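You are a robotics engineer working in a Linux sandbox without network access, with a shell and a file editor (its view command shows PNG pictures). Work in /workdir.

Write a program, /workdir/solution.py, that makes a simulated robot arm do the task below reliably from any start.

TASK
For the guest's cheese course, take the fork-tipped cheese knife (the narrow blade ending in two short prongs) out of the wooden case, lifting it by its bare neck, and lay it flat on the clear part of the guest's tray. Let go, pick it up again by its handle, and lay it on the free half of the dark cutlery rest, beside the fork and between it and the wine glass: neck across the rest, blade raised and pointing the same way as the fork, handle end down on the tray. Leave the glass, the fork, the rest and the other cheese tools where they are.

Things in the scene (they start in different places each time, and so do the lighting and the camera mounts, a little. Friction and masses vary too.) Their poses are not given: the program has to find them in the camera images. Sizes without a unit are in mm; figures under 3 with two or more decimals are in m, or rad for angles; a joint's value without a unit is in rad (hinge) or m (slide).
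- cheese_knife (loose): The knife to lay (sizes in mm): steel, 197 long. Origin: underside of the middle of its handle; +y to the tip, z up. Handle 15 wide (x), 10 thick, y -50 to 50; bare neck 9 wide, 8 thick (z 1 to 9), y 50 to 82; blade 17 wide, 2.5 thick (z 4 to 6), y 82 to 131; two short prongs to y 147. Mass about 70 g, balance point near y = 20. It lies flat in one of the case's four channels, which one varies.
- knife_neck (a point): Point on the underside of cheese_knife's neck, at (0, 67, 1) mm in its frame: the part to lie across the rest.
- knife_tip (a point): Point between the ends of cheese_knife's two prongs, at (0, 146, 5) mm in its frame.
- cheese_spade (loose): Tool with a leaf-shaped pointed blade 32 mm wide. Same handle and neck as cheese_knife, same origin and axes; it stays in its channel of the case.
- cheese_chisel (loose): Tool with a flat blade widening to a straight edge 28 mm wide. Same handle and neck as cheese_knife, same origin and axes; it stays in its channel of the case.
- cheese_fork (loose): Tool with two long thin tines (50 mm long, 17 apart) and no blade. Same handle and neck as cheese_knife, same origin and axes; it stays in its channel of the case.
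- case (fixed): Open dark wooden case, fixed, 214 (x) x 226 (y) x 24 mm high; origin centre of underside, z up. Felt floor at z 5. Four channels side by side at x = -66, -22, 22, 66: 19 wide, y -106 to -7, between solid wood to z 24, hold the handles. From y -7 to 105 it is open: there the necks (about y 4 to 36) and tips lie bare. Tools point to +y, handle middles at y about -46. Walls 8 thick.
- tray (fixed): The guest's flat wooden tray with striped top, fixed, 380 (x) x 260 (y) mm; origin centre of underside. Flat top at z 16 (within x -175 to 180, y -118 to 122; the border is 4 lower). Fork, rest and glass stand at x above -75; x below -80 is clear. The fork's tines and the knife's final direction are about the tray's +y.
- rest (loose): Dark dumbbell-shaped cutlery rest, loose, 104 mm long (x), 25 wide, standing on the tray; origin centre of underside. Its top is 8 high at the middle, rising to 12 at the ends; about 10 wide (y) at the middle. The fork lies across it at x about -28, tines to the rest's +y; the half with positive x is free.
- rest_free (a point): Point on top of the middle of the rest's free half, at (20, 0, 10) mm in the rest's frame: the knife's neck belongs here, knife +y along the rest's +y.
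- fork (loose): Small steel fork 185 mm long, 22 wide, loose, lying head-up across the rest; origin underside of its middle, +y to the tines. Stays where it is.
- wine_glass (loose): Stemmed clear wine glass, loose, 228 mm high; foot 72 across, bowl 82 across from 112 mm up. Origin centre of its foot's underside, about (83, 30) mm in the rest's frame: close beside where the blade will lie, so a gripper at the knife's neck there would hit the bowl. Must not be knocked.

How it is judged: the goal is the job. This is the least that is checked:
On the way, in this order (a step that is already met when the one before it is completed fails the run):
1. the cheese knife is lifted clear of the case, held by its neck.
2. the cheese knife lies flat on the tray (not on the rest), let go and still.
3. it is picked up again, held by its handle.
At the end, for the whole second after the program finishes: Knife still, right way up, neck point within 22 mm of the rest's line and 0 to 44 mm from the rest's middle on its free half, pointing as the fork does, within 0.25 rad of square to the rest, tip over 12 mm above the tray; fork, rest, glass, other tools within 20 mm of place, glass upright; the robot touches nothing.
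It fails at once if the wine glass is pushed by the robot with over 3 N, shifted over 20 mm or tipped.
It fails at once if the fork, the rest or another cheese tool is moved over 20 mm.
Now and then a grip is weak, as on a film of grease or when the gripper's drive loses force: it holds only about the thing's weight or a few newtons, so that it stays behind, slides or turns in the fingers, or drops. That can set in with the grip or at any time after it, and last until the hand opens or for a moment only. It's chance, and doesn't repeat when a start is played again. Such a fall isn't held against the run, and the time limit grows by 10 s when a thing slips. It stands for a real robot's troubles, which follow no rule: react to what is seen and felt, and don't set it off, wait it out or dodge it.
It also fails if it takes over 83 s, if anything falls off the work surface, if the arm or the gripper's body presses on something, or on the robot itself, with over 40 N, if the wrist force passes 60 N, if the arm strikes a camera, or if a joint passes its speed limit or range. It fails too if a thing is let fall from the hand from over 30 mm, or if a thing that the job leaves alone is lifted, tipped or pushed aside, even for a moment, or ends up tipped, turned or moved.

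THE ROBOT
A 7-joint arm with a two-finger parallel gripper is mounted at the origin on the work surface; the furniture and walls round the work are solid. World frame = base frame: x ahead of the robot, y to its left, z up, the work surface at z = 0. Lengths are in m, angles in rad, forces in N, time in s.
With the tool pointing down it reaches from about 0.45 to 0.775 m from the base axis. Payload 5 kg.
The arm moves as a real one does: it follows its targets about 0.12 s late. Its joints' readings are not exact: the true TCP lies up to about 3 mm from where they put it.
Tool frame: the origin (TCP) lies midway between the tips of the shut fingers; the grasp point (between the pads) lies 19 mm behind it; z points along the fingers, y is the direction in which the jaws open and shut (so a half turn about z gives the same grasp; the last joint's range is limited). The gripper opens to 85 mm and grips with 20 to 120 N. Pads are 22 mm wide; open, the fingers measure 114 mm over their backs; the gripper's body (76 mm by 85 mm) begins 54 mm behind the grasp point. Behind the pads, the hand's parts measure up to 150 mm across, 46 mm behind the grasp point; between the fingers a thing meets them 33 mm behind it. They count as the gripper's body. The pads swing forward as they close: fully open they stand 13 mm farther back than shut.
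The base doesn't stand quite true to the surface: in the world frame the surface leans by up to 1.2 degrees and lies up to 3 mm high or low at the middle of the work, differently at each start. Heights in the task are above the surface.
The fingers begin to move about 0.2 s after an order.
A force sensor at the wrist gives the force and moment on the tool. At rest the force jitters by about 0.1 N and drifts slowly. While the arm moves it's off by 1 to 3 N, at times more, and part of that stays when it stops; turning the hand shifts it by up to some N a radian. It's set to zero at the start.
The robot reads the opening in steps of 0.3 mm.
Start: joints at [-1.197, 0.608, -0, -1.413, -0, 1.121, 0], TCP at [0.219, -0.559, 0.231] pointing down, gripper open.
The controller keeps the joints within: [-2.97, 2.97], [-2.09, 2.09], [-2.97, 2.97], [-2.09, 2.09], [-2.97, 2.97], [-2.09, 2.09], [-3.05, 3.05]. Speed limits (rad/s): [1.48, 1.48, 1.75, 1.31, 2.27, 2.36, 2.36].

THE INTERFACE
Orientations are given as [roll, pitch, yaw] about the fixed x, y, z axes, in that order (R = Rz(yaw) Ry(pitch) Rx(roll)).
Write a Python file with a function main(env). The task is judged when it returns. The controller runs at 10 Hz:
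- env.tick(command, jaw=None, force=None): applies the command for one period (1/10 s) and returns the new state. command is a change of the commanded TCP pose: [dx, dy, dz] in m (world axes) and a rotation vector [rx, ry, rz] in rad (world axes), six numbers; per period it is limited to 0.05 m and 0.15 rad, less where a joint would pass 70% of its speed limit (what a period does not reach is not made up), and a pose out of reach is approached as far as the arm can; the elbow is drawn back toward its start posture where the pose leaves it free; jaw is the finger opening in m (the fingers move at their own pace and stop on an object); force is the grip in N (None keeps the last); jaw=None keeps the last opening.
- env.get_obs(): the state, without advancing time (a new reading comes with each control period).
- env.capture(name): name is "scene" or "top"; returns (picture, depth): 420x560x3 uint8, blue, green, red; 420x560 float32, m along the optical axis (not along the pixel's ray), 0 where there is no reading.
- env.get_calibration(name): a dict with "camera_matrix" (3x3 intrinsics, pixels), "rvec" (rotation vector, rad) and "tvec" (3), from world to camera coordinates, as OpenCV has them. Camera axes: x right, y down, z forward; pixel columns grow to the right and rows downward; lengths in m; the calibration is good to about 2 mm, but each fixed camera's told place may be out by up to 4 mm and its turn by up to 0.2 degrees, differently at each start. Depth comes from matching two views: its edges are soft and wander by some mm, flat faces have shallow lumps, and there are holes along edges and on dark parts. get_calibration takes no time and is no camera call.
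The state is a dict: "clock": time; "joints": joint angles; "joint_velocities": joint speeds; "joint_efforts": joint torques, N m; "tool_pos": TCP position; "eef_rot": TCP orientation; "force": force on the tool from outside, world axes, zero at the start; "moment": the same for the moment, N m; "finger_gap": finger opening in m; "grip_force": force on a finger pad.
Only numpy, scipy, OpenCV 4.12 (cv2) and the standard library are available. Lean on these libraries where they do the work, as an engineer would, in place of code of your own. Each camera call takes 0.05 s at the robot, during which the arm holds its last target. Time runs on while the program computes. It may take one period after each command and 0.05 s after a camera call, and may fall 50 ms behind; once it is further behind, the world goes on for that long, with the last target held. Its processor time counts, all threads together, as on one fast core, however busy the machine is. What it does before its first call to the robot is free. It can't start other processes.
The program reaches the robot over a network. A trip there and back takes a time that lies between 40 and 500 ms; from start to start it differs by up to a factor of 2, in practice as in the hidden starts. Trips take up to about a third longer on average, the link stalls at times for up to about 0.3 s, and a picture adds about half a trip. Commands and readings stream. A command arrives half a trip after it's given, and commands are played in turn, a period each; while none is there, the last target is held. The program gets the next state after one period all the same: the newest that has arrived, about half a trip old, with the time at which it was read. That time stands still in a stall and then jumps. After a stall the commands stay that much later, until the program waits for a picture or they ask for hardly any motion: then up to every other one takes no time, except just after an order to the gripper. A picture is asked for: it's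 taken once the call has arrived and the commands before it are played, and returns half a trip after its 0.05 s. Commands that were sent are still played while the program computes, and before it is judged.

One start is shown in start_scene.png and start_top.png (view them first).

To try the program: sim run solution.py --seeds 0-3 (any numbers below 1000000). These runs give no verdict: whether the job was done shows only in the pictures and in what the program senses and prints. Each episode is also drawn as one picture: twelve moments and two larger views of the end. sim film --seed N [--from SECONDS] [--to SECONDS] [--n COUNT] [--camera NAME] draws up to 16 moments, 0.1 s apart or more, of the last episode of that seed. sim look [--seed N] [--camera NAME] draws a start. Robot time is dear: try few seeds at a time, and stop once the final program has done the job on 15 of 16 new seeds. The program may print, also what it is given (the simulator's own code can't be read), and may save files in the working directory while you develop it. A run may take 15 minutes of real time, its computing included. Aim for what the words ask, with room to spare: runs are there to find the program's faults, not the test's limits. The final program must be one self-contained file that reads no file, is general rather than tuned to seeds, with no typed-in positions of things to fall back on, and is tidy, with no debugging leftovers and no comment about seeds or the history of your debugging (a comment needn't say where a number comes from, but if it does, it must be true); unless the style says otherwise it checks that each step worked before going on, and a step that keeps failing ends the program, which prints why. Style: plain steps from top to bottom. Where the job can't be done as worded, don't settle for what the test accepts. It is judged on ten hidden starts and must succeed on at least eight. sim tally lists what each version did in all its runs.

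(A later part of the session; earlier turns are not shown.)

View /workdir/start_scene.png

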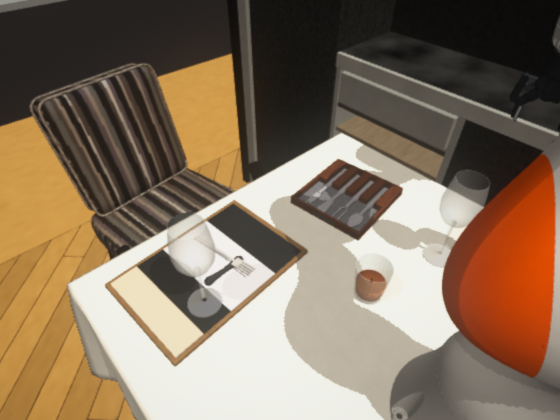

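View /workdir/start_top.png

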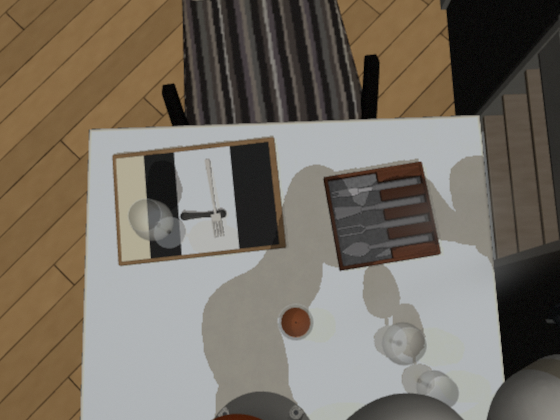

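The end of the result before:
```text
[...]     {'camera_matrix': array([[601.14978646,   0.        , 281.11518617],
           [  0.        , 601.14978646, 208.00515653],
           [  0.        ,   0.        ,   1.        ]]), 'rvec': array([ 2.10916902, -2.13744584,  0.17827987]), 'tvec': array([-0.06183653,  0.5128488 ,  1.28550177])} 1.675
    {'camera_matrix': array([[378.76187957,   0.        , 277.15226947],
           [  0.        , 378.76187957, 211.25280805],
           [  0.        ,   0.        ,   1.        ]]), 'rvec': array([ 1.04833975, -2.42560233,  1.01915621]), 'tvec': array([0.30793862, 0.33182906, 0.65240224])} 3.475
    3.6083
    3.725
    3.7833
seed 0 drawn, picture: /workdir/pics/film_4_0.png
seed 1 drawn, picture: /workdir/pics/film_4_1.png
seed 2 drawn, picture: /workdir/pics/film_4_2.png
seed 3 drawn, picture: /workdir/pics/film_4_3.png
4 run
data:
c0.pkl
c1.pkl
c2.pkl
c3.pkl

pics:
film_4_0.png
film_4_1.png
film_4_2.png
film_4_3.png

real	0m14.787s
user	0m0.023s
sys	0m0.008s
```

```bash
cd /workdir; cat > v.py <<'E'
import numpy as np, pickle, cv2
rows=[]
for i in range(4):
    d=pickle.load(open(f'data/c{i}.pkl','rb'))
    for n in('top','scene'):
        c=d[n+'_cal'];R=cv2.Rodrigues(c['rvec'])[0];print(n,-R.T@c['tvec'],R[2])
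    im,dp=d['top'][0]
    print(np.std([x[0].astype(float) for x in d['top']],0).mean(), np.median(np.std([x[1] for x in d['top']],0)))
    rows.append(cv2.resize(im[90:330,60:500],None,fx=2,fy=2,interpolation=cv2.INTER_CUBIC))
cv2.imwrite('a.png',np.vstack([np.hstack(rows[:2]),np.hstack(rows[2:])]))
d=pickle.load(open(f'data/c0.pkl','rb'))
out=[]
for n in('top','scene'):
    c=d[n+'_cal'];R=cv2.Rodrigues(c['rvec'])[0];K=c['camera_matrix']
    im,dp=d[n][0]
    v,u=np.mgrid[:420,:560]
    P=(np.stack([(u-K[0,2])/K[0,0]*dp,(v-K[1,2])/K[1,1]*dp,dp],-1)-c['tvec'])@R
    z=cv2.applyColorMap(np.clip((P[...,2]+.01)/.05*255,0,255).astype('u1'),cv2.COLORMAP_JET);z[dp==0]=0
    out.append(cv2.resize(np.hstack([im[100:360,60:500],z[100:360,60:500]]),None,fx=2,fy=2,interpolation=cv2.INTER_NEAREST))
cv2.imwrite('b.png',np.vstack(out))
E
python3 v.py
```

View /workdir/a.png

View /workdir/b.png

View /workdir/pics/film_4_0.png

```text
top [ 0.32525194 -0.06479681  1.34349788] [ 0.13410966 -0.00908891 -0.99092482]
scene [0.07597152 0.39750245 0.69961348] [ 0.50348845 -0.49139443 -0.71065526]
0.7584695780298232 0.0029921676
top [ 0.28274108 -0.09179071  1.36529291] [ 0.17293639  0.01589854 -0.98480467]
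scene [0.04264483 0.36730659 0.70269129] [ 0.5052593  -0.48914601 -0.71094952]
0.7196550155243532 0.0031411406
top [ 0.30124605 -0.06980315  1.34597691] [ 0.17457075  0.00919679 -0.98460168]
scene [0.04937559 0.37122017 0.69604224] [ 0.4937805  -0.50315888 -0.70923336]
0.714558042116974 0.003130836
top [ 0.27605566 -0.08120874  1.35519403] [ 0.17726445  0.00942825 -0.98411809]
scene [0.04016026 0.38423448 0.69376971] [ 0.52085945 -0.4890337  -0.69967955]
0.7428890051530296 0.0031298236
```

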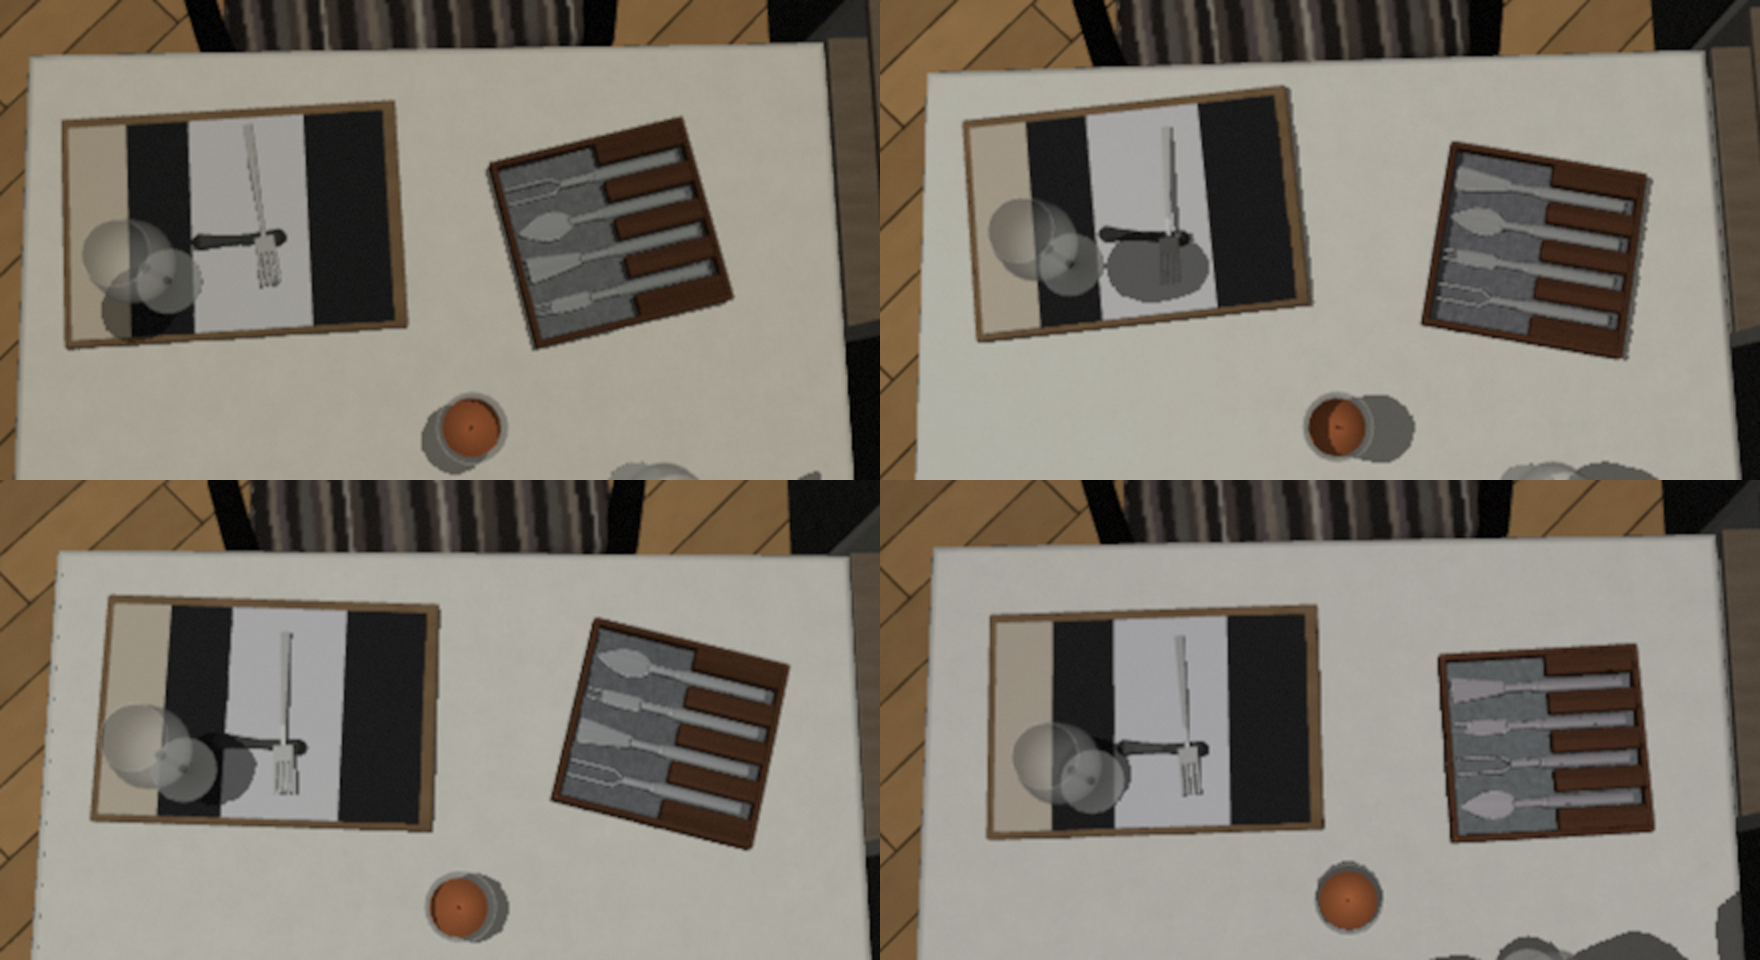

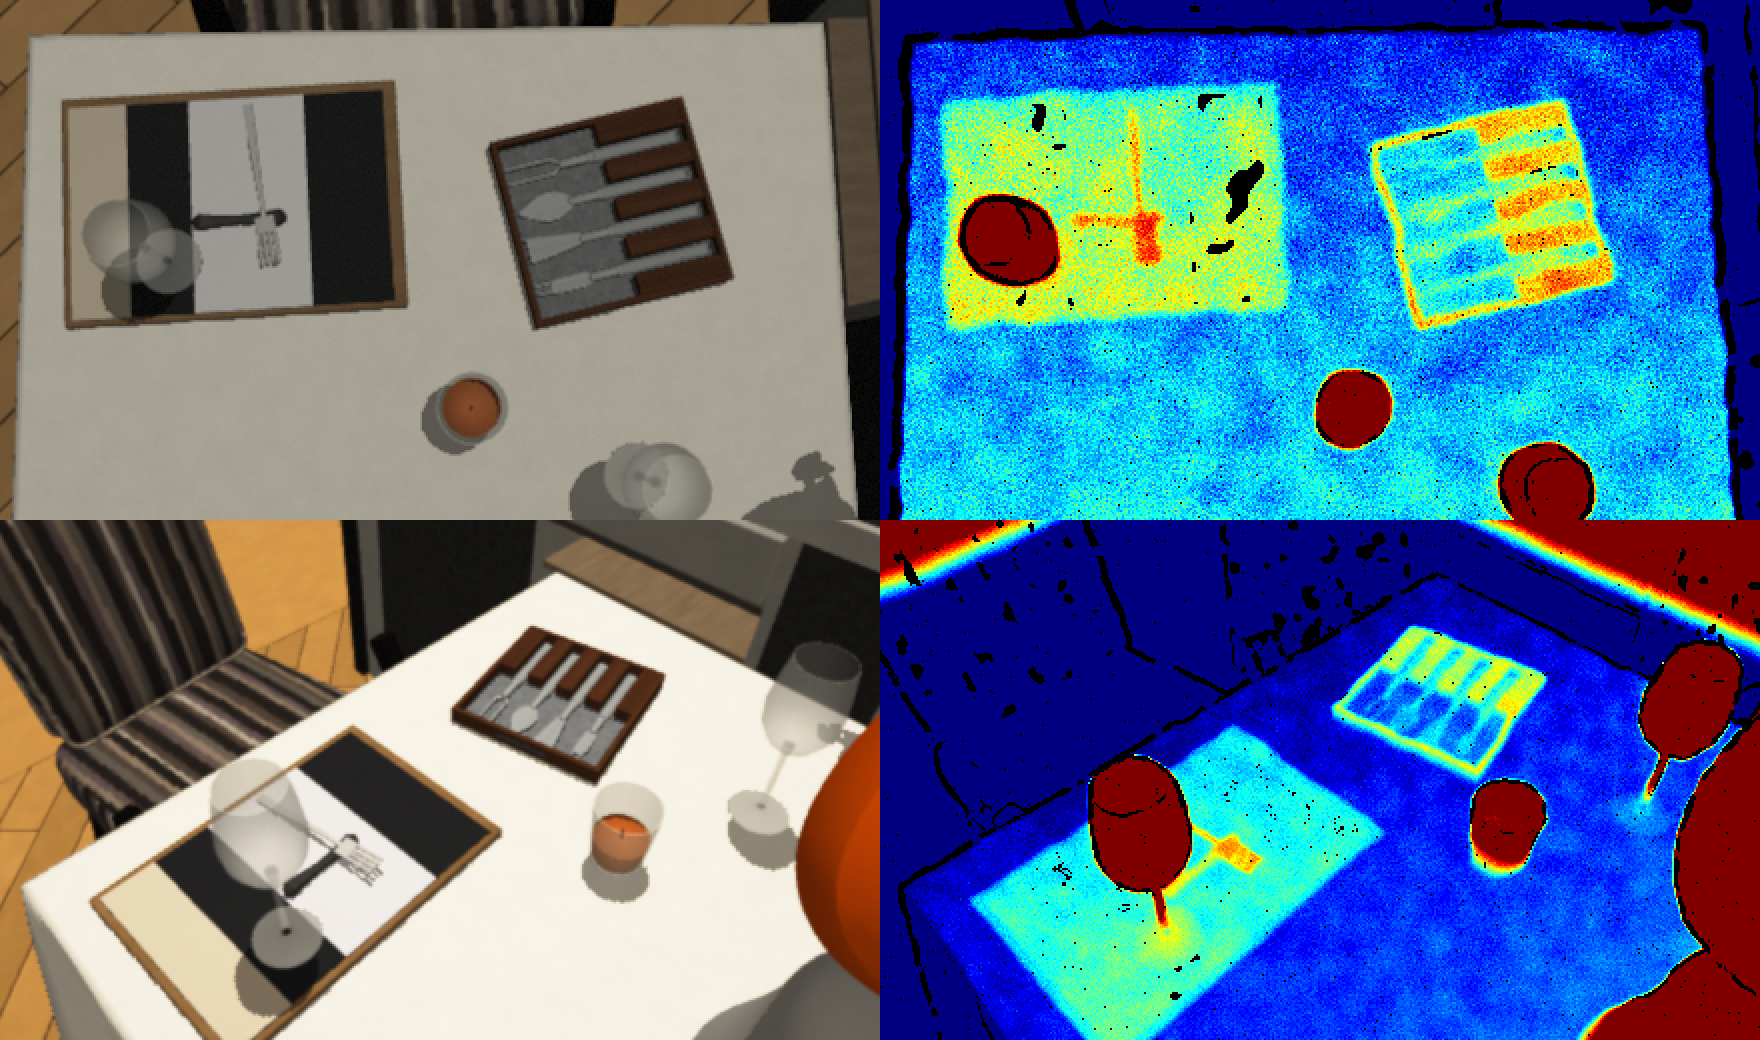

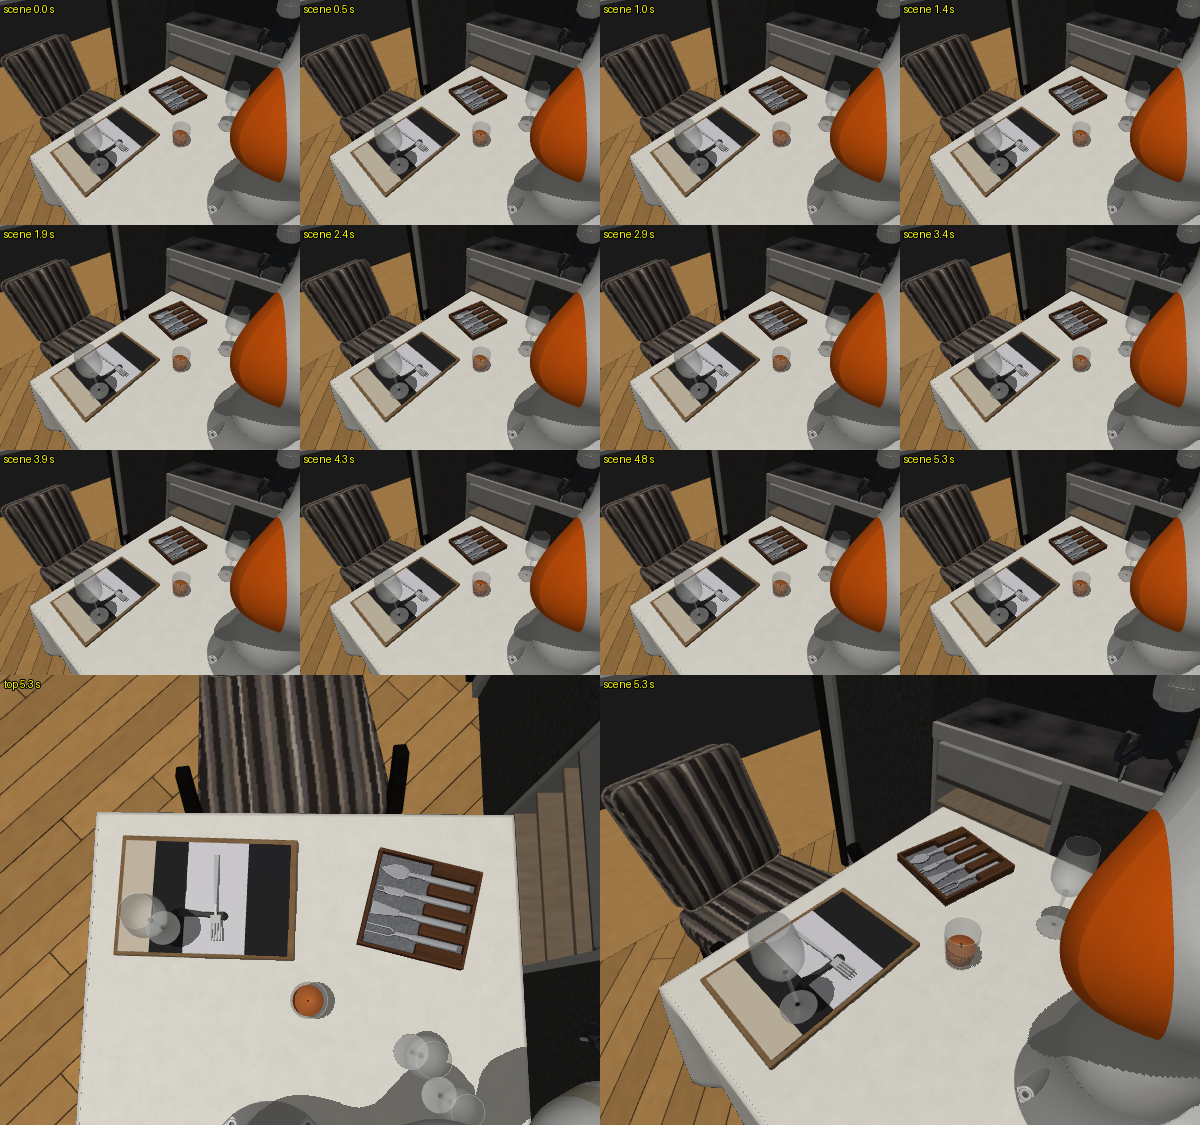

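```bash
cd /workdir; cat > v2.py <<'E'
import numpy as np, pickle, cv2
def cloud(c,dp):
    R=cv2.Rodrigues(c['rvec'])[0];K=c['camera_matrix']
    v,u=np.mgrid[:420,:560]
    return (np.stack([(u-K[0,2])/K[0,0]*dp,(v-K[1,2])/K[1,1]*dp,dp],-1)-c['tvec'])@R
def plane(P):
    P=P.reshape(-1,3);P=P[(abs(P[:,2])<.03)&(P[:,0]>.25)&(P[:,0]<.8)&(abs(P[:,1])<.5)]
    A=np.c_[P[:,:2]-[.55,0],np.ones(len(P))];m=P[:,2]<np.median(P[:,2])+.01
    for t in(.01,.007,.005,.005,.005,.005):
        p=np.linalg.lstsq(A[m],P[m,2],rcond=None)[0];m=abs(A@p-P[:,2])<t
    return p
def rect(c,im,p,h,x0,x1,y0,y1,s=.0005):
    X,Y=np.meshgrid(np.arange(x1,x0,-s),np.arange(y1,y0,-s),indexing='ij')
    W=np.stack([X,Y,p[0]*(X-.55)+p[1]*Y+p[2]+h],-1)
    R=cv2.Rodrigues(c['rvec'])[0];q=(W@R.T+c['tvec'])@c['camera_matrix'].T
    return cv2.remap(im,(q[...,0]/q[...,2]).astype('f4'),(q[...,1]/q[...,2]).astype('f4'),cv2.INTER_CUBIC)
if __name__=='__main__':
  rows=[]
  for i in range(4):
    d=pickle.load(open(f'data/c{i}.pkl','rb'));r=[]
    for n in('top','scene'):
        c=d[n+'_cal'];p=plane(cloud(c,d[n][0][1]));print(i,n,p*1000)
        r.append(rect(c,d[n][0][0],p,.016,.42,.76,-.45,.42,.001))
    rows.append(np.hstack(r))
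  cv2.imwrite('a.png',np.vstack(rows))
E
python3 v2.py
```

View /workdir/a.png

```text
0 top [-19.22016838   0.81974411   1.27562953]
0 scene [-16.35390293   1.35004486  -5.44736778]
1 top [ 5.35602842 15.31075353 -1.09932739]
1 scene [ 3.983716   17.24449631 -5.24058049]
2 top [-1.90584146 11.73170597  1.48530106]
2 scene [-3.33958625 14.16512738  3.1935941 ]
3 top [18.86853511  2.05113287 -2.02852607]
3 scene [21.60220001  2.89210988 -0.94720907]
```

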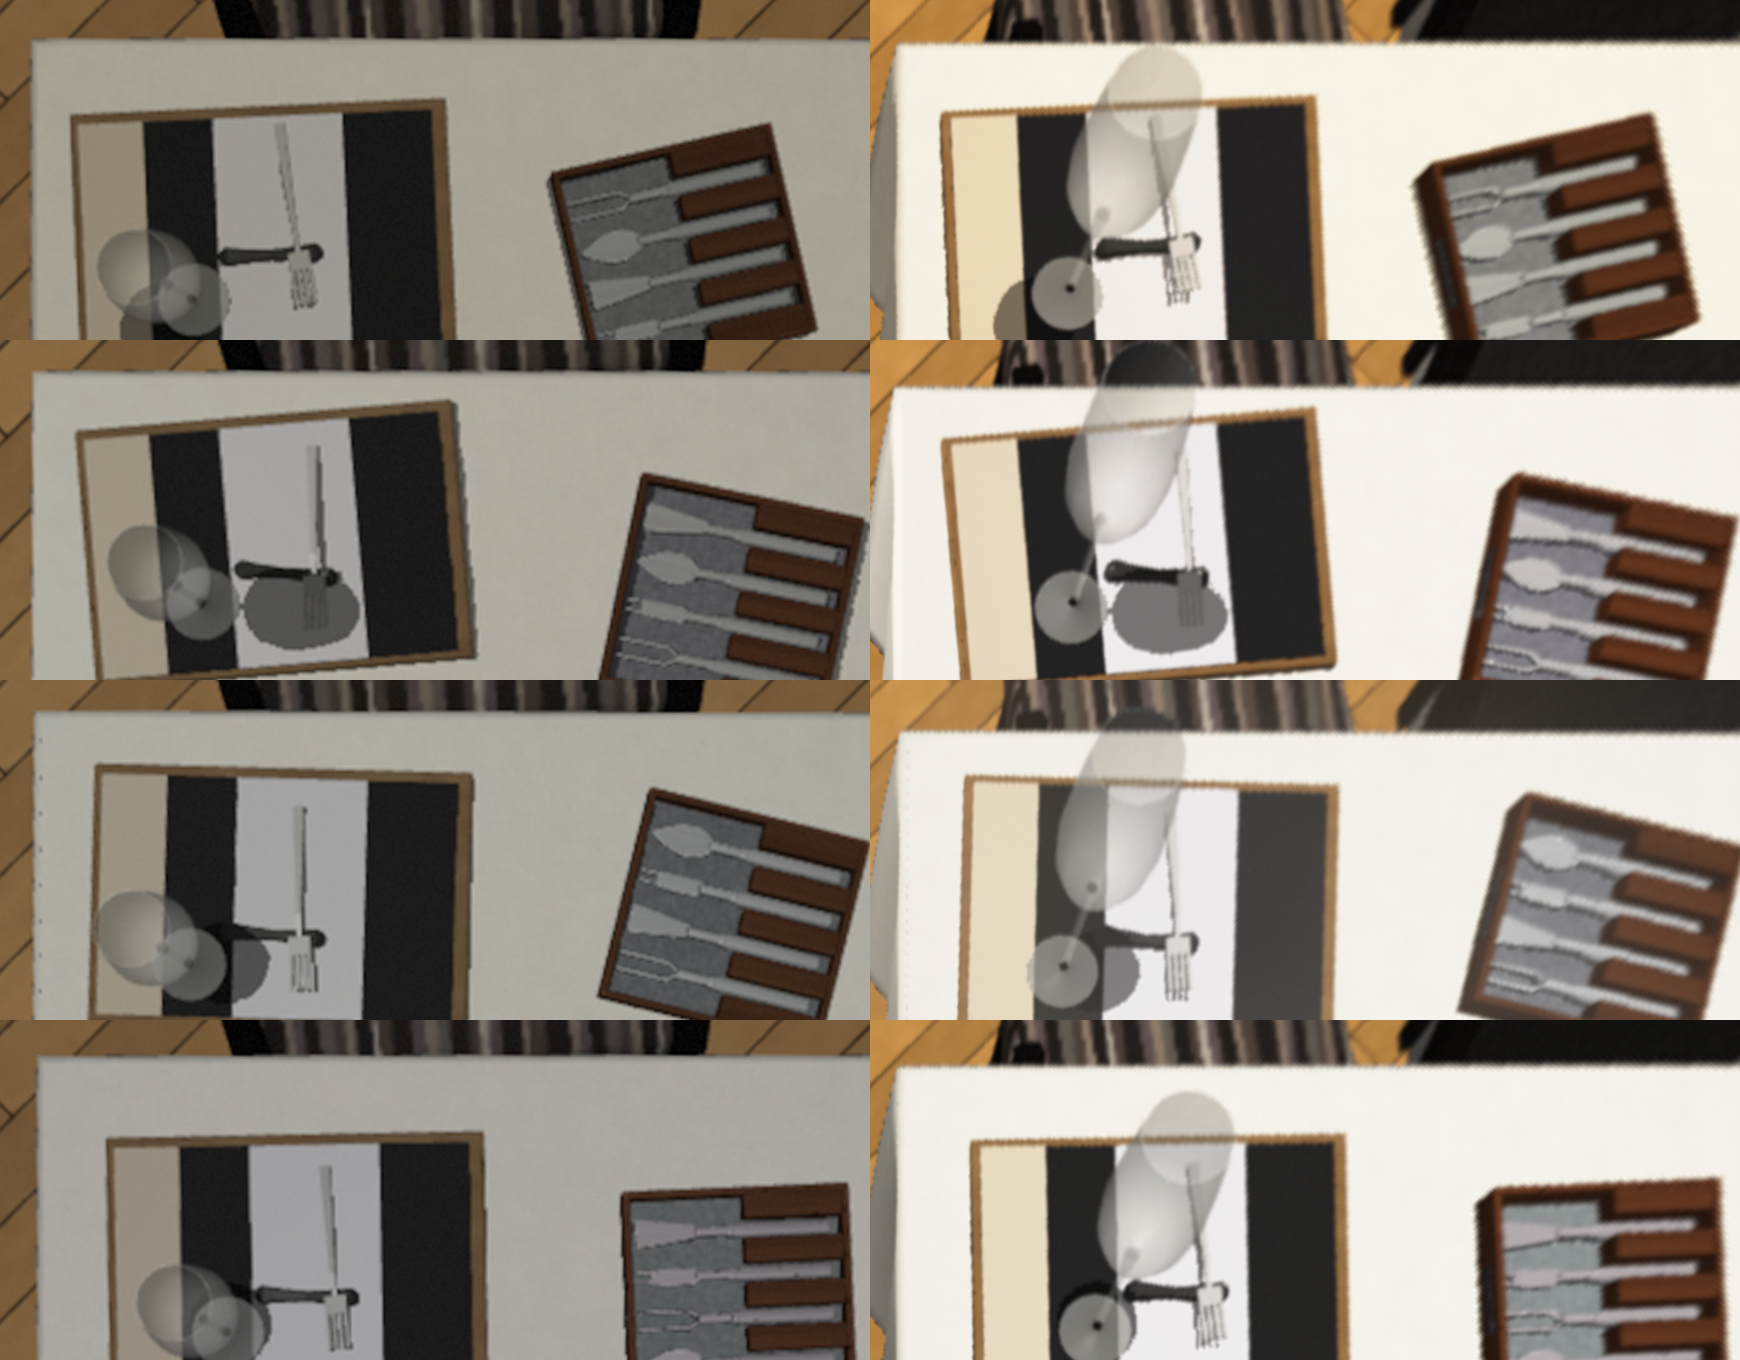

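```bash
cd /workdir; cat > exp1.py <<'E'
import numpy as np, pickle, time, os
from scipy.spatial.transform import Rotation as Ro
def main(env):
    o=env.get_obs(); P=o['tool_pos'].copy(); R=Ro.from_euler('xyz',o['eef_rot'])
    d={'shots':[],'log':[]}
    for n in ('top','scene'):
        d[n+'_cal']=env.get_calibration(n); d[n]=[env.capture(n)]
    def tick(c,**k):
        o=env.tick(c,**k); d['log'].append((P.copy(),o)); return o
    def move(p,r,T,**k):
        nonlocal P,R
        n=int(T*10); s=np.linspace(0,1,n+1); s=np.diff(s*s*(3-2*s)); dp=np.array(p)-P; dr=(r*R.inv()).as_rotvec()
        for a in s: P=P+dp*a; tick(np.r_[dp*a,dr*a],**k)
        R=r
    def wait(n,**k):
        for i in range(n): o=tick([0]*6,**k)
        return o
    def shot():
        wait(4); s={n:env.capture(n) for n in('top','scene')}; o=s['obs']=wait(1); d['shots'].append(s)
        print(o['clock'],(o['tool_pos']-P)*1000,(Ro.from_euler('xyz',o['eef_rot'])*R.inv()).as_rotvec(),o['force'],o['moment'],o['finger_gap'],o['joints'])
    np.set_printoptions(precision=3,suppress=True,linewidth=200)
    down=lambda y:Ro.from_euler('xyz',[np.pi,0,y])
    move([.48,-.42,.26],down(-1.2),1.8,jaw=0)
    move([.55,-.14,.10],down(-1.57),2); shot()
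    move([.55,-.14,.10],Ro.from_rotvec([.6,0,0])*down(-1.57),2); shot()
    move([.55,-.14,.10],Ro.from_rotvec([.6,0,0])*down(0),2); shot()
    wait(6,jaw=.03); shot()
    move([.55,-.14,.06],down(-.8),2); shot()
    wait(6,jaw=.085); shot()
    wait(8,jaw=.026)
    move([.53,-.115,.02],down(0),1.5); f0=wait(6)['force']
    for i in range(60):
        P=P+[0,0,-.0005];o=tick([0,0,-.0005,0,0,0]); print(round(o['clock'],2),round(P[2]*1000,2),o['tool_pos']*1000,o['force']-f0)
        if o['force'][2]-f0[2]>4:break
    for i in range(8):
        o=wait(1); print(round(o['clock'],2),round(P[2]*1000,2),o['tool_pos']*1000,o['force']-f0,o['finger_gap'])
    move(P+[0,0,.03],R,.6);shot()
    pickle.dump(d,open('data/e%d.pkl'%len(os.listdir('data')),'wb'))
E
sim run exp1.py --seeds 0; ls data
```

```text
seed 0: stopped at 27.96 s: the force at the wrist passed 60 N (27.96 s)
  peaks (forces smoothed over 0.04 s; joint_speed as a share of its limit): {'wrist_N': 61.13, 'joint_speed': 0.44}
  printed:
    5.9583 [ 0.    -0.     0.001] [ 0. -0. -0.] [ 0.006 -0.091 -0.143] [-0.006 -0.017 -0.002] 0.0 [-0.237  0.723 -0.017 -1.609  0.015  0.81   1.309]
    9.3917 [-0.003  0.001  0.   ] [0. 0. 0.] [0.041 0.067 0.55 ] [-0.624 -0.002 -0.003] 0.0 [-0.673  0.935  0.26  -1.386  0.345  1.157  0.893]
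    12.8083 [-0.002  0.004 -0.003] [-0.  0.  0.] [-0.567  0.089  0.235] [-0.631  0.012  0.008] 0.0 [-0.803  0.976  0.478 -1.386  0.154  1.128 -0.549]
    14.7417 [0.    0.001 0.001] [-0.  0.  0.] [-0.819 -0.166  0.117] [-0.624  0.019  0.019] 0.030015 [-0.758  0.959  0.401 -1.386  0.223  1.136 -0.596]
    18.15 [-0.003  0.    -0.002] [0. 0. 0.] [-0.319  0.023  0.164] [-0.001  0.023 -0.   ] 0.030015 [-0.185  0.793 -0.091 -1.613  0.097  0.74   0.479]
    20.1167 [ 0.     0.006 -0.001] [0. 0. 0.] [-0.523  0.083  0.287] [-0.002  0.016  0.008] 0.085086 [-0.206  0.792 -0.062 -1.613  0.065  0.739  0.503]
    23.1 19.5 [ 530.    -115.006   20.012] [ 0.114 -0.051 -0.05 ]
    23.23 19.0 [ 529.995 -114.995   19.998] [ 0.052  0.003 -0.102]
    23.32 18.5 [ 529.999 -114.996   19.999] [ 0.148 -0.106  0.03 ]
    23.43 18.0 [ 530.    -114.995   20.001] [ 0.167 -0.139 -0.028]
    23.53 17.5 [ 530.    -114.998   19.988] [ 0.083 -0.022 -0.015]
    23.63 17.0 [ 530.006 -114.995   19.707] [ 0.203 -0.231 -0.134]
    23.74 16.5 [ 530.001 -115.001   19.202] [ 0.136 -0.114 -0.11 ]
    23.81 16.0 [ 530.002 -114.994   18.874] [ 0.169 -0.047 -0.074]
    23.92 15.5 [ 529.999 -114.996   18.33 ] [ 0.163 -0.142 -0.289]
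    24.03 15.0 [ 529.999 -114.995   17.748] [ 0.037 -0.087 -0.337]
    24.06 14.5 [ 529.995 -114.998   17.622] [ 0.099  0.024 -0.411]
    24.06 14.0 [ 529.995 -114.998   17.622] [ 0.099  0.024 -0.411]
    24.33 13.5 [ 530.    -114.997   16.249] [ 0.227 -0.2    0.008]
    24.42 13.0 [ 529.994 -114.998   15.829] [ 0.16  -0.065  0.085]
    24.52 12.5 [ 529.998 -114.996   15.332] [-0.053 -0.085  0.126]
    24.62 12.0 [ 530.    -114.997   14.792] [0.278 0.148 0.024]
    24.73 11.5 [ 529.996 -114.996   14.247] [-0.271  0.076  0.001]
    24.82 11.0 [ 529.999 -114.995   13.79 ] [-0.004  0.231 -0.264]
    24.92 10.5 [ 529.999 -114.996   13.332] [-0.015  0.146 -0.144]
    25.03 10.0 [ 529.999 -114.999   12.751] [ 0.174  0.143 -0.224]
    25.12 9.5 [ 529.997 -114.998   12.288] [ 0.061 -0.    -0.171]
    25.23 9.0 [ 529.993 -114.998   11.787] [ 0.208 -0.019 -0.208]
    25.34 8.5 [ 529.997 -114.999   11.206] [-0.126  0.142 -0.075]
    25.4 8.0 [ 529.997 -114.995   10.913] [ 0.137  0.01  -0.122]
    25.52 7.5 [ 529.998 -114.992   10.289] [ 0.217  0.02  -0.172]
    25.63 7.0 [ 530.001 -114.999    9.749] [ 0.075 -0.051  0.026]
    25.7 6.5 [ 529.996 -114.998    9.413] [-0.019 -0.057  0.147]
    25.82 6.0 [ 529.999 -115.       8.791] [-0.052  0.035  0.01 ]
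    25.93 5.5 [ 529.999 -114.995    8.25 ] [ 0.163 -0.073  0.118]
    26.01 5.0 [ 529.994 -114.999    7.872] [ 0.027 -0.033  0.135]
    26.14 4.5 [ 529.999 -115.       7.208] [ 0.252 -0.04  -0.061]
    26.23 4.0 [ 529.995 -114.997    6.748] [ 0.072 -0.088 -0.082]
    26.32 3.5 [ 529.996 -114.999    6.331] [ 0.033 -0.095 -0.227]
    26.43 3.0 [ 529.996 -114.999    5.747] [ 0.048 -0.159 -0.196]
    26.53 2.5 [ 529.998 -114.998    5.249] [ 0.103  0.032 -0.124]
    26.62 2.0 [ 529.996 -114.995    4.83 ] [-0.092  0.022 -0.243]
    26.73 1.5 [ 529.996 -114.997    4.288] [ 0.01  -0.052 -0.085]
    26.83 1.0 [ 529.997 -114.997    3.745] [-0.092 -0.048 -0.111]
    26.92 0.5 [ 529.995 -114.995    3.33 ] [ 0.058  0.014 -0.181]
    26.92 -0.0 [ 529.995 -114.995    3.33 ] [ 0.058  0.014 -0.181]
    27.13 -0.5 [ 530.001 -114.995    2.249] [ 0.192  0.004 -0.148]
    27.23 -1.0 [ 529.998 -114.996    1.792] [ 0.056  0.184 -0.191]
    27.33 -1.5 [ 529.999 -114.996    1.247] [ 0.24   0.243 -0.435]
    27.4 -2.0 [ 530.001 -114.994    0.917] [ 0.268  0.045 -0.109]
    27.52 -2.5 [ 530.04  -114.992    0.378] [-1.196  0.61   8.313]
    27.63 -2.5 [ 530.105 -115.003    0.058] [-4.299  1.293 21.291] 0.0261
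    27.73 -2.5 [ 530.164 -115.01    -0.194] [-7.441  1.864 34.16 ] 0.0261
seed 0 drawn, picture: /workdir/pics/film_5_0.png
1 run
c0.pkl
c1.pkl
c2.pkl
c3.pkl
```

```bash
cd /workdir; python3 - <<'E'
s=open('exp1.py').read()
a=s.index("    move([.53,-.115,.02]"); b=s.index("    move(P+[0,0,.03]")
s=s[:a]+'''    move([.53,-.115,.008],down(0),1.5); o=wait(6); f0=o['force']
    for i in range(100):
        st=float(np.clip(.001-(o['tool_pos'][2]-P[2]),0,.0003))
        P=P+[0,0,-st];o=tick([0,0,-st,0,0,0])
        if o['force'][2]-f0[2]>2:break
    for i in range(8):
        print(round(o['clock'],2),round(P[2]*1000,2),o['tool_pos']*1000,o['force']-f0,o['finger_gap']);o=wait(1)
'''+s[b:]
open('exp1.py','w').write(s)
E
sim run exp1.py --seeds 0-1; ls data
cat > v3.py <<'E'
import numpy as np, pickle, cv2,sys
d=pickle.load(open(sys.argv[1],'rb'));rows=[]
for n in('top','scene'):
    c=d[n+'_cal'];r=[];r2=[]
    for s in d['shots'][:6]:
        uv=cv2.projectPoints(s['obs']['tool_pos'][None],c['rvec'],c['tvec'],c['camera_matrix'],None)[0].ravel()
        u,v=uv.round().astype(int)
        im=cv2.resize(s[n][0][v-45:v+30,u-37:u+38],None,fx=4,fy=4,interpolation=cv2.INTER_CUBIC)
        cv2.circle(im,(int((uv[0]-u+37.5)*4),int((uv[1]-v+45.5)*4)),2,(0,0,255),-1);r.append(im)
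        dp=s[n][1][v-45:v+30,u-37:u+38];z0=(cv2.Rodrigues(c['rvec'])[0]@s['obs']['tool_pos']+c['tvec'])[2]
        z=cv2.applyColorMap(np.clip((dp-z0+.1)/.2*255,0,255).astype('u1'),cv2.COLORMAP_JET);z[dp==0]=0
        r2.append(cv2.resize(z,None,fx=4,fy=4,interpolation=0))
    rows+=[np.hstack(r),np.hstack(r2)]
cv2.imwrite('a.png',np.vstack(rows))
cv2.imwrite('b.png',np.vstack([np.hstack([s[n][0] for s in d['shots'][:3]]) for n in('top','scene')]))
E
python3 v3.py data/e4.pkl
```

View /workdir/a.png

View /workdir/b.png

```text
seed 0: ran (32.82 s)
  peaks (forces smoothed over 0.04 s; joint_speed as a share of its limit): {'wrist_N': 19.89, 'joint_speed': 0.44}
  printed:
    5.9583 [ 0.    -0.     0.001] [ 0. -0. -0.] [ 0.006 -0.091 -0.143] [-0.006 -0.017 -0.002] 0.0 [-0.237  0.723 -0.017 -1.609  0.015  0.81   1.309]
    9.3917 [-0.003  0.001  0.   ] [0. 0. 0.] [0.041 0.067 0.55 ] [-0.624 -0.002 -0.003] 0.0 [-0.673  0.935  0.26  -1.386  0.345  1.157  0.893]
    12.8083 [-0.002  0.004 -0.003] [-0.  0.  0.] [-0.567  0.089  0.235] [-0.631  0.012  0.008] 0.0 [-0.803  0.976  0.478 -1.386  0.154  1.128 -0.549]
    14.7417 [0.    0.001 0.001] [-0.  0.  0.] [-0.819 -0.166  0.117] [-0.624  0.019  0.019] 0.030015 [-0.758  0.959  0.401 -1.386  0.223  1.136 -0.596]
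    18.15 [-0.003  0.    -0.002] [0. 0. 0.] [-0.319  0.023  0.164] [-0.001  0.023 -0.   ] 0.030015 [-0.185  0.793 -0.091 -1.613  0.097  0.74   0.479]
    20.1167 [ 0.     0.006 -0.001] [0. 0. 0.] [-0.523  0.083  0.287] [-0.002  0.016  0.008] 0.085086 [-0.206  0.792 -0.062 -1.613  0.065  0.739  0.503]
    28.41 -0.34 [ 530.016 -114.995    0.548] [-0.433  0.188  3.216] 0.0261
    28.42 -0.34 [ 530.02  -114.999    0.536] [-0.722  0.353  3.774] 0.0261
    28.42 -0.34 [ 530.02  -114.999    0.536] [-0.722  0.353  3.774] 0.0261
    28.73 -0.34 [ 530.085 -114.994    0.209] [-2.328  0.807 12.291] 0.0261
    28.83 -0.34 [ 530.098 -115.003    0.147] [-2.953  0.918 15.11 ] 0.0261
    28.93 -0.34 [ 530.107 -115.004    0.095] [-3.586  0.93  17.672] 0.0261
    29.02 -0.34 [ 530.119 -115.008    0.061] [-3.864  1.129 19.151] 0.0261
    29.13 -0.34 [ 530.12  -115.003    0.052] [-4.198  1.04  19.351] 0.0261
    31.2583 [-0.005  0.001  0.   ] [-0.  0.  0.] [-0.767 -0.211 -0.   ] [-0.002  0.018  0.002] 0.0261 [-0.22   0.808  0.009 -1.694 -0.01   0.639 -0.206]
seed 1: ran (31.17 s)
  peaks (forces smoothed over 0.04 s; joint_speed as a share of its limit): {'wrist_N': 24.56, 'joint_speed': 0.44}
  printed:
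    5.6667 [0.001 0.002 0.002] [ 0. -0.  0.] [-0.228 -0.14   0.293] [-0.003  0.005 -0.001] 0.0 [-0.237  0.723 -0.017 -1.609  0.015  0.81   1.309]
    8.9083 [-0.001 -0.003  0.003] [-0.  0. -0.] [-0.062 -0.112 -0.221] [-0.621 -0.006  0.005] 0.0 [-0.673  0.935  0.26  -1.386  0.345  1.157  0.893]
    12.1667 [ 0.001 -0.001  0.003] [-0. -0. -0.] [0.204 0.235 0.016] [-0.63  -0.005  0.004] 0.0 [-0.803  0.976  0.478 -1.386  0.154  1.128 -0.549]
    14.05 [-0.002  0.001  0.002] [-0.  0.  0.] [0.316 0.463 0.054] [-0.623 -0.006  0.024] 0.030015 [-0.758  0.959  0.401 -1.386  0.223  1.136 -0.596]
    17.3417 [ 0.    -0.002  0.003] [-0. -0. -0.] [0.026 0.107 0.05 ] [-0.008 -0.005  0.002] 0.030015 [-0.185  0.793 -0.091 -1.613  0.097  0.74   0.479]
    19.175 [ 0.001 -0.003  0.001] [-0. -0. -0.] [0.108 0.15  0.273] [-0.007 -0.003  0.009] 0.085086 [-0.206  0.792 -0.062 -1.613  0.065  0.739  0.503]
    26.98 -2.92 [ 530.047 -115.012   -2.16 ] [-2.405  0.407 11.212] 0.0261
    27.08 -2.92 [ 530.071 -115.019   -2.28 ] [-3.631  0.565 16.633] 0.0261
    27.18 -2.92 [ 530.088 -115.021   -2.365] [-4.723  0.805 20.646] 0.0261
    27.28 -2.92 [ 530.108 -115.026   -2.425] [-5.358  0.911 23.134] 0.0261
    27.38 -2.92 [ 530.111 -115.028   -2.446] [-5.494  1.026 23.715] 0.0261
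    27.47 -2.92 [ 530.114 -115.025   -2.449] [-5.593  1.045 23.829] 0.0261
    27.57 -2.92 [ 530.112 -115.028   -2.45 ] [-5.44   1.087 23.786] 0.0261
    27.68 -2.92 [ 530.114 -115.027   -2.449] [-5.662  1.045 23.905] 0.0261
    29.6417 [-0.001 -0.005  0.004] [-0. -0. -0.] [ 0.283  0.707 -0.2  ] [ 0.008 -0.008  0.008] 0.0261 [-0.221  0.813  0.01  -1.694 -0.012  0.635 -0.204]
seed 0 drawn, picture: /workdir/pics/film_7_0.png
seed 1 drawn, picture: /workdir/pics/film_7_1.png
2 run
c0.pkl
c1.pkl
c2.pkl
c3.pkl
e4.pkl
e5.pkl
```

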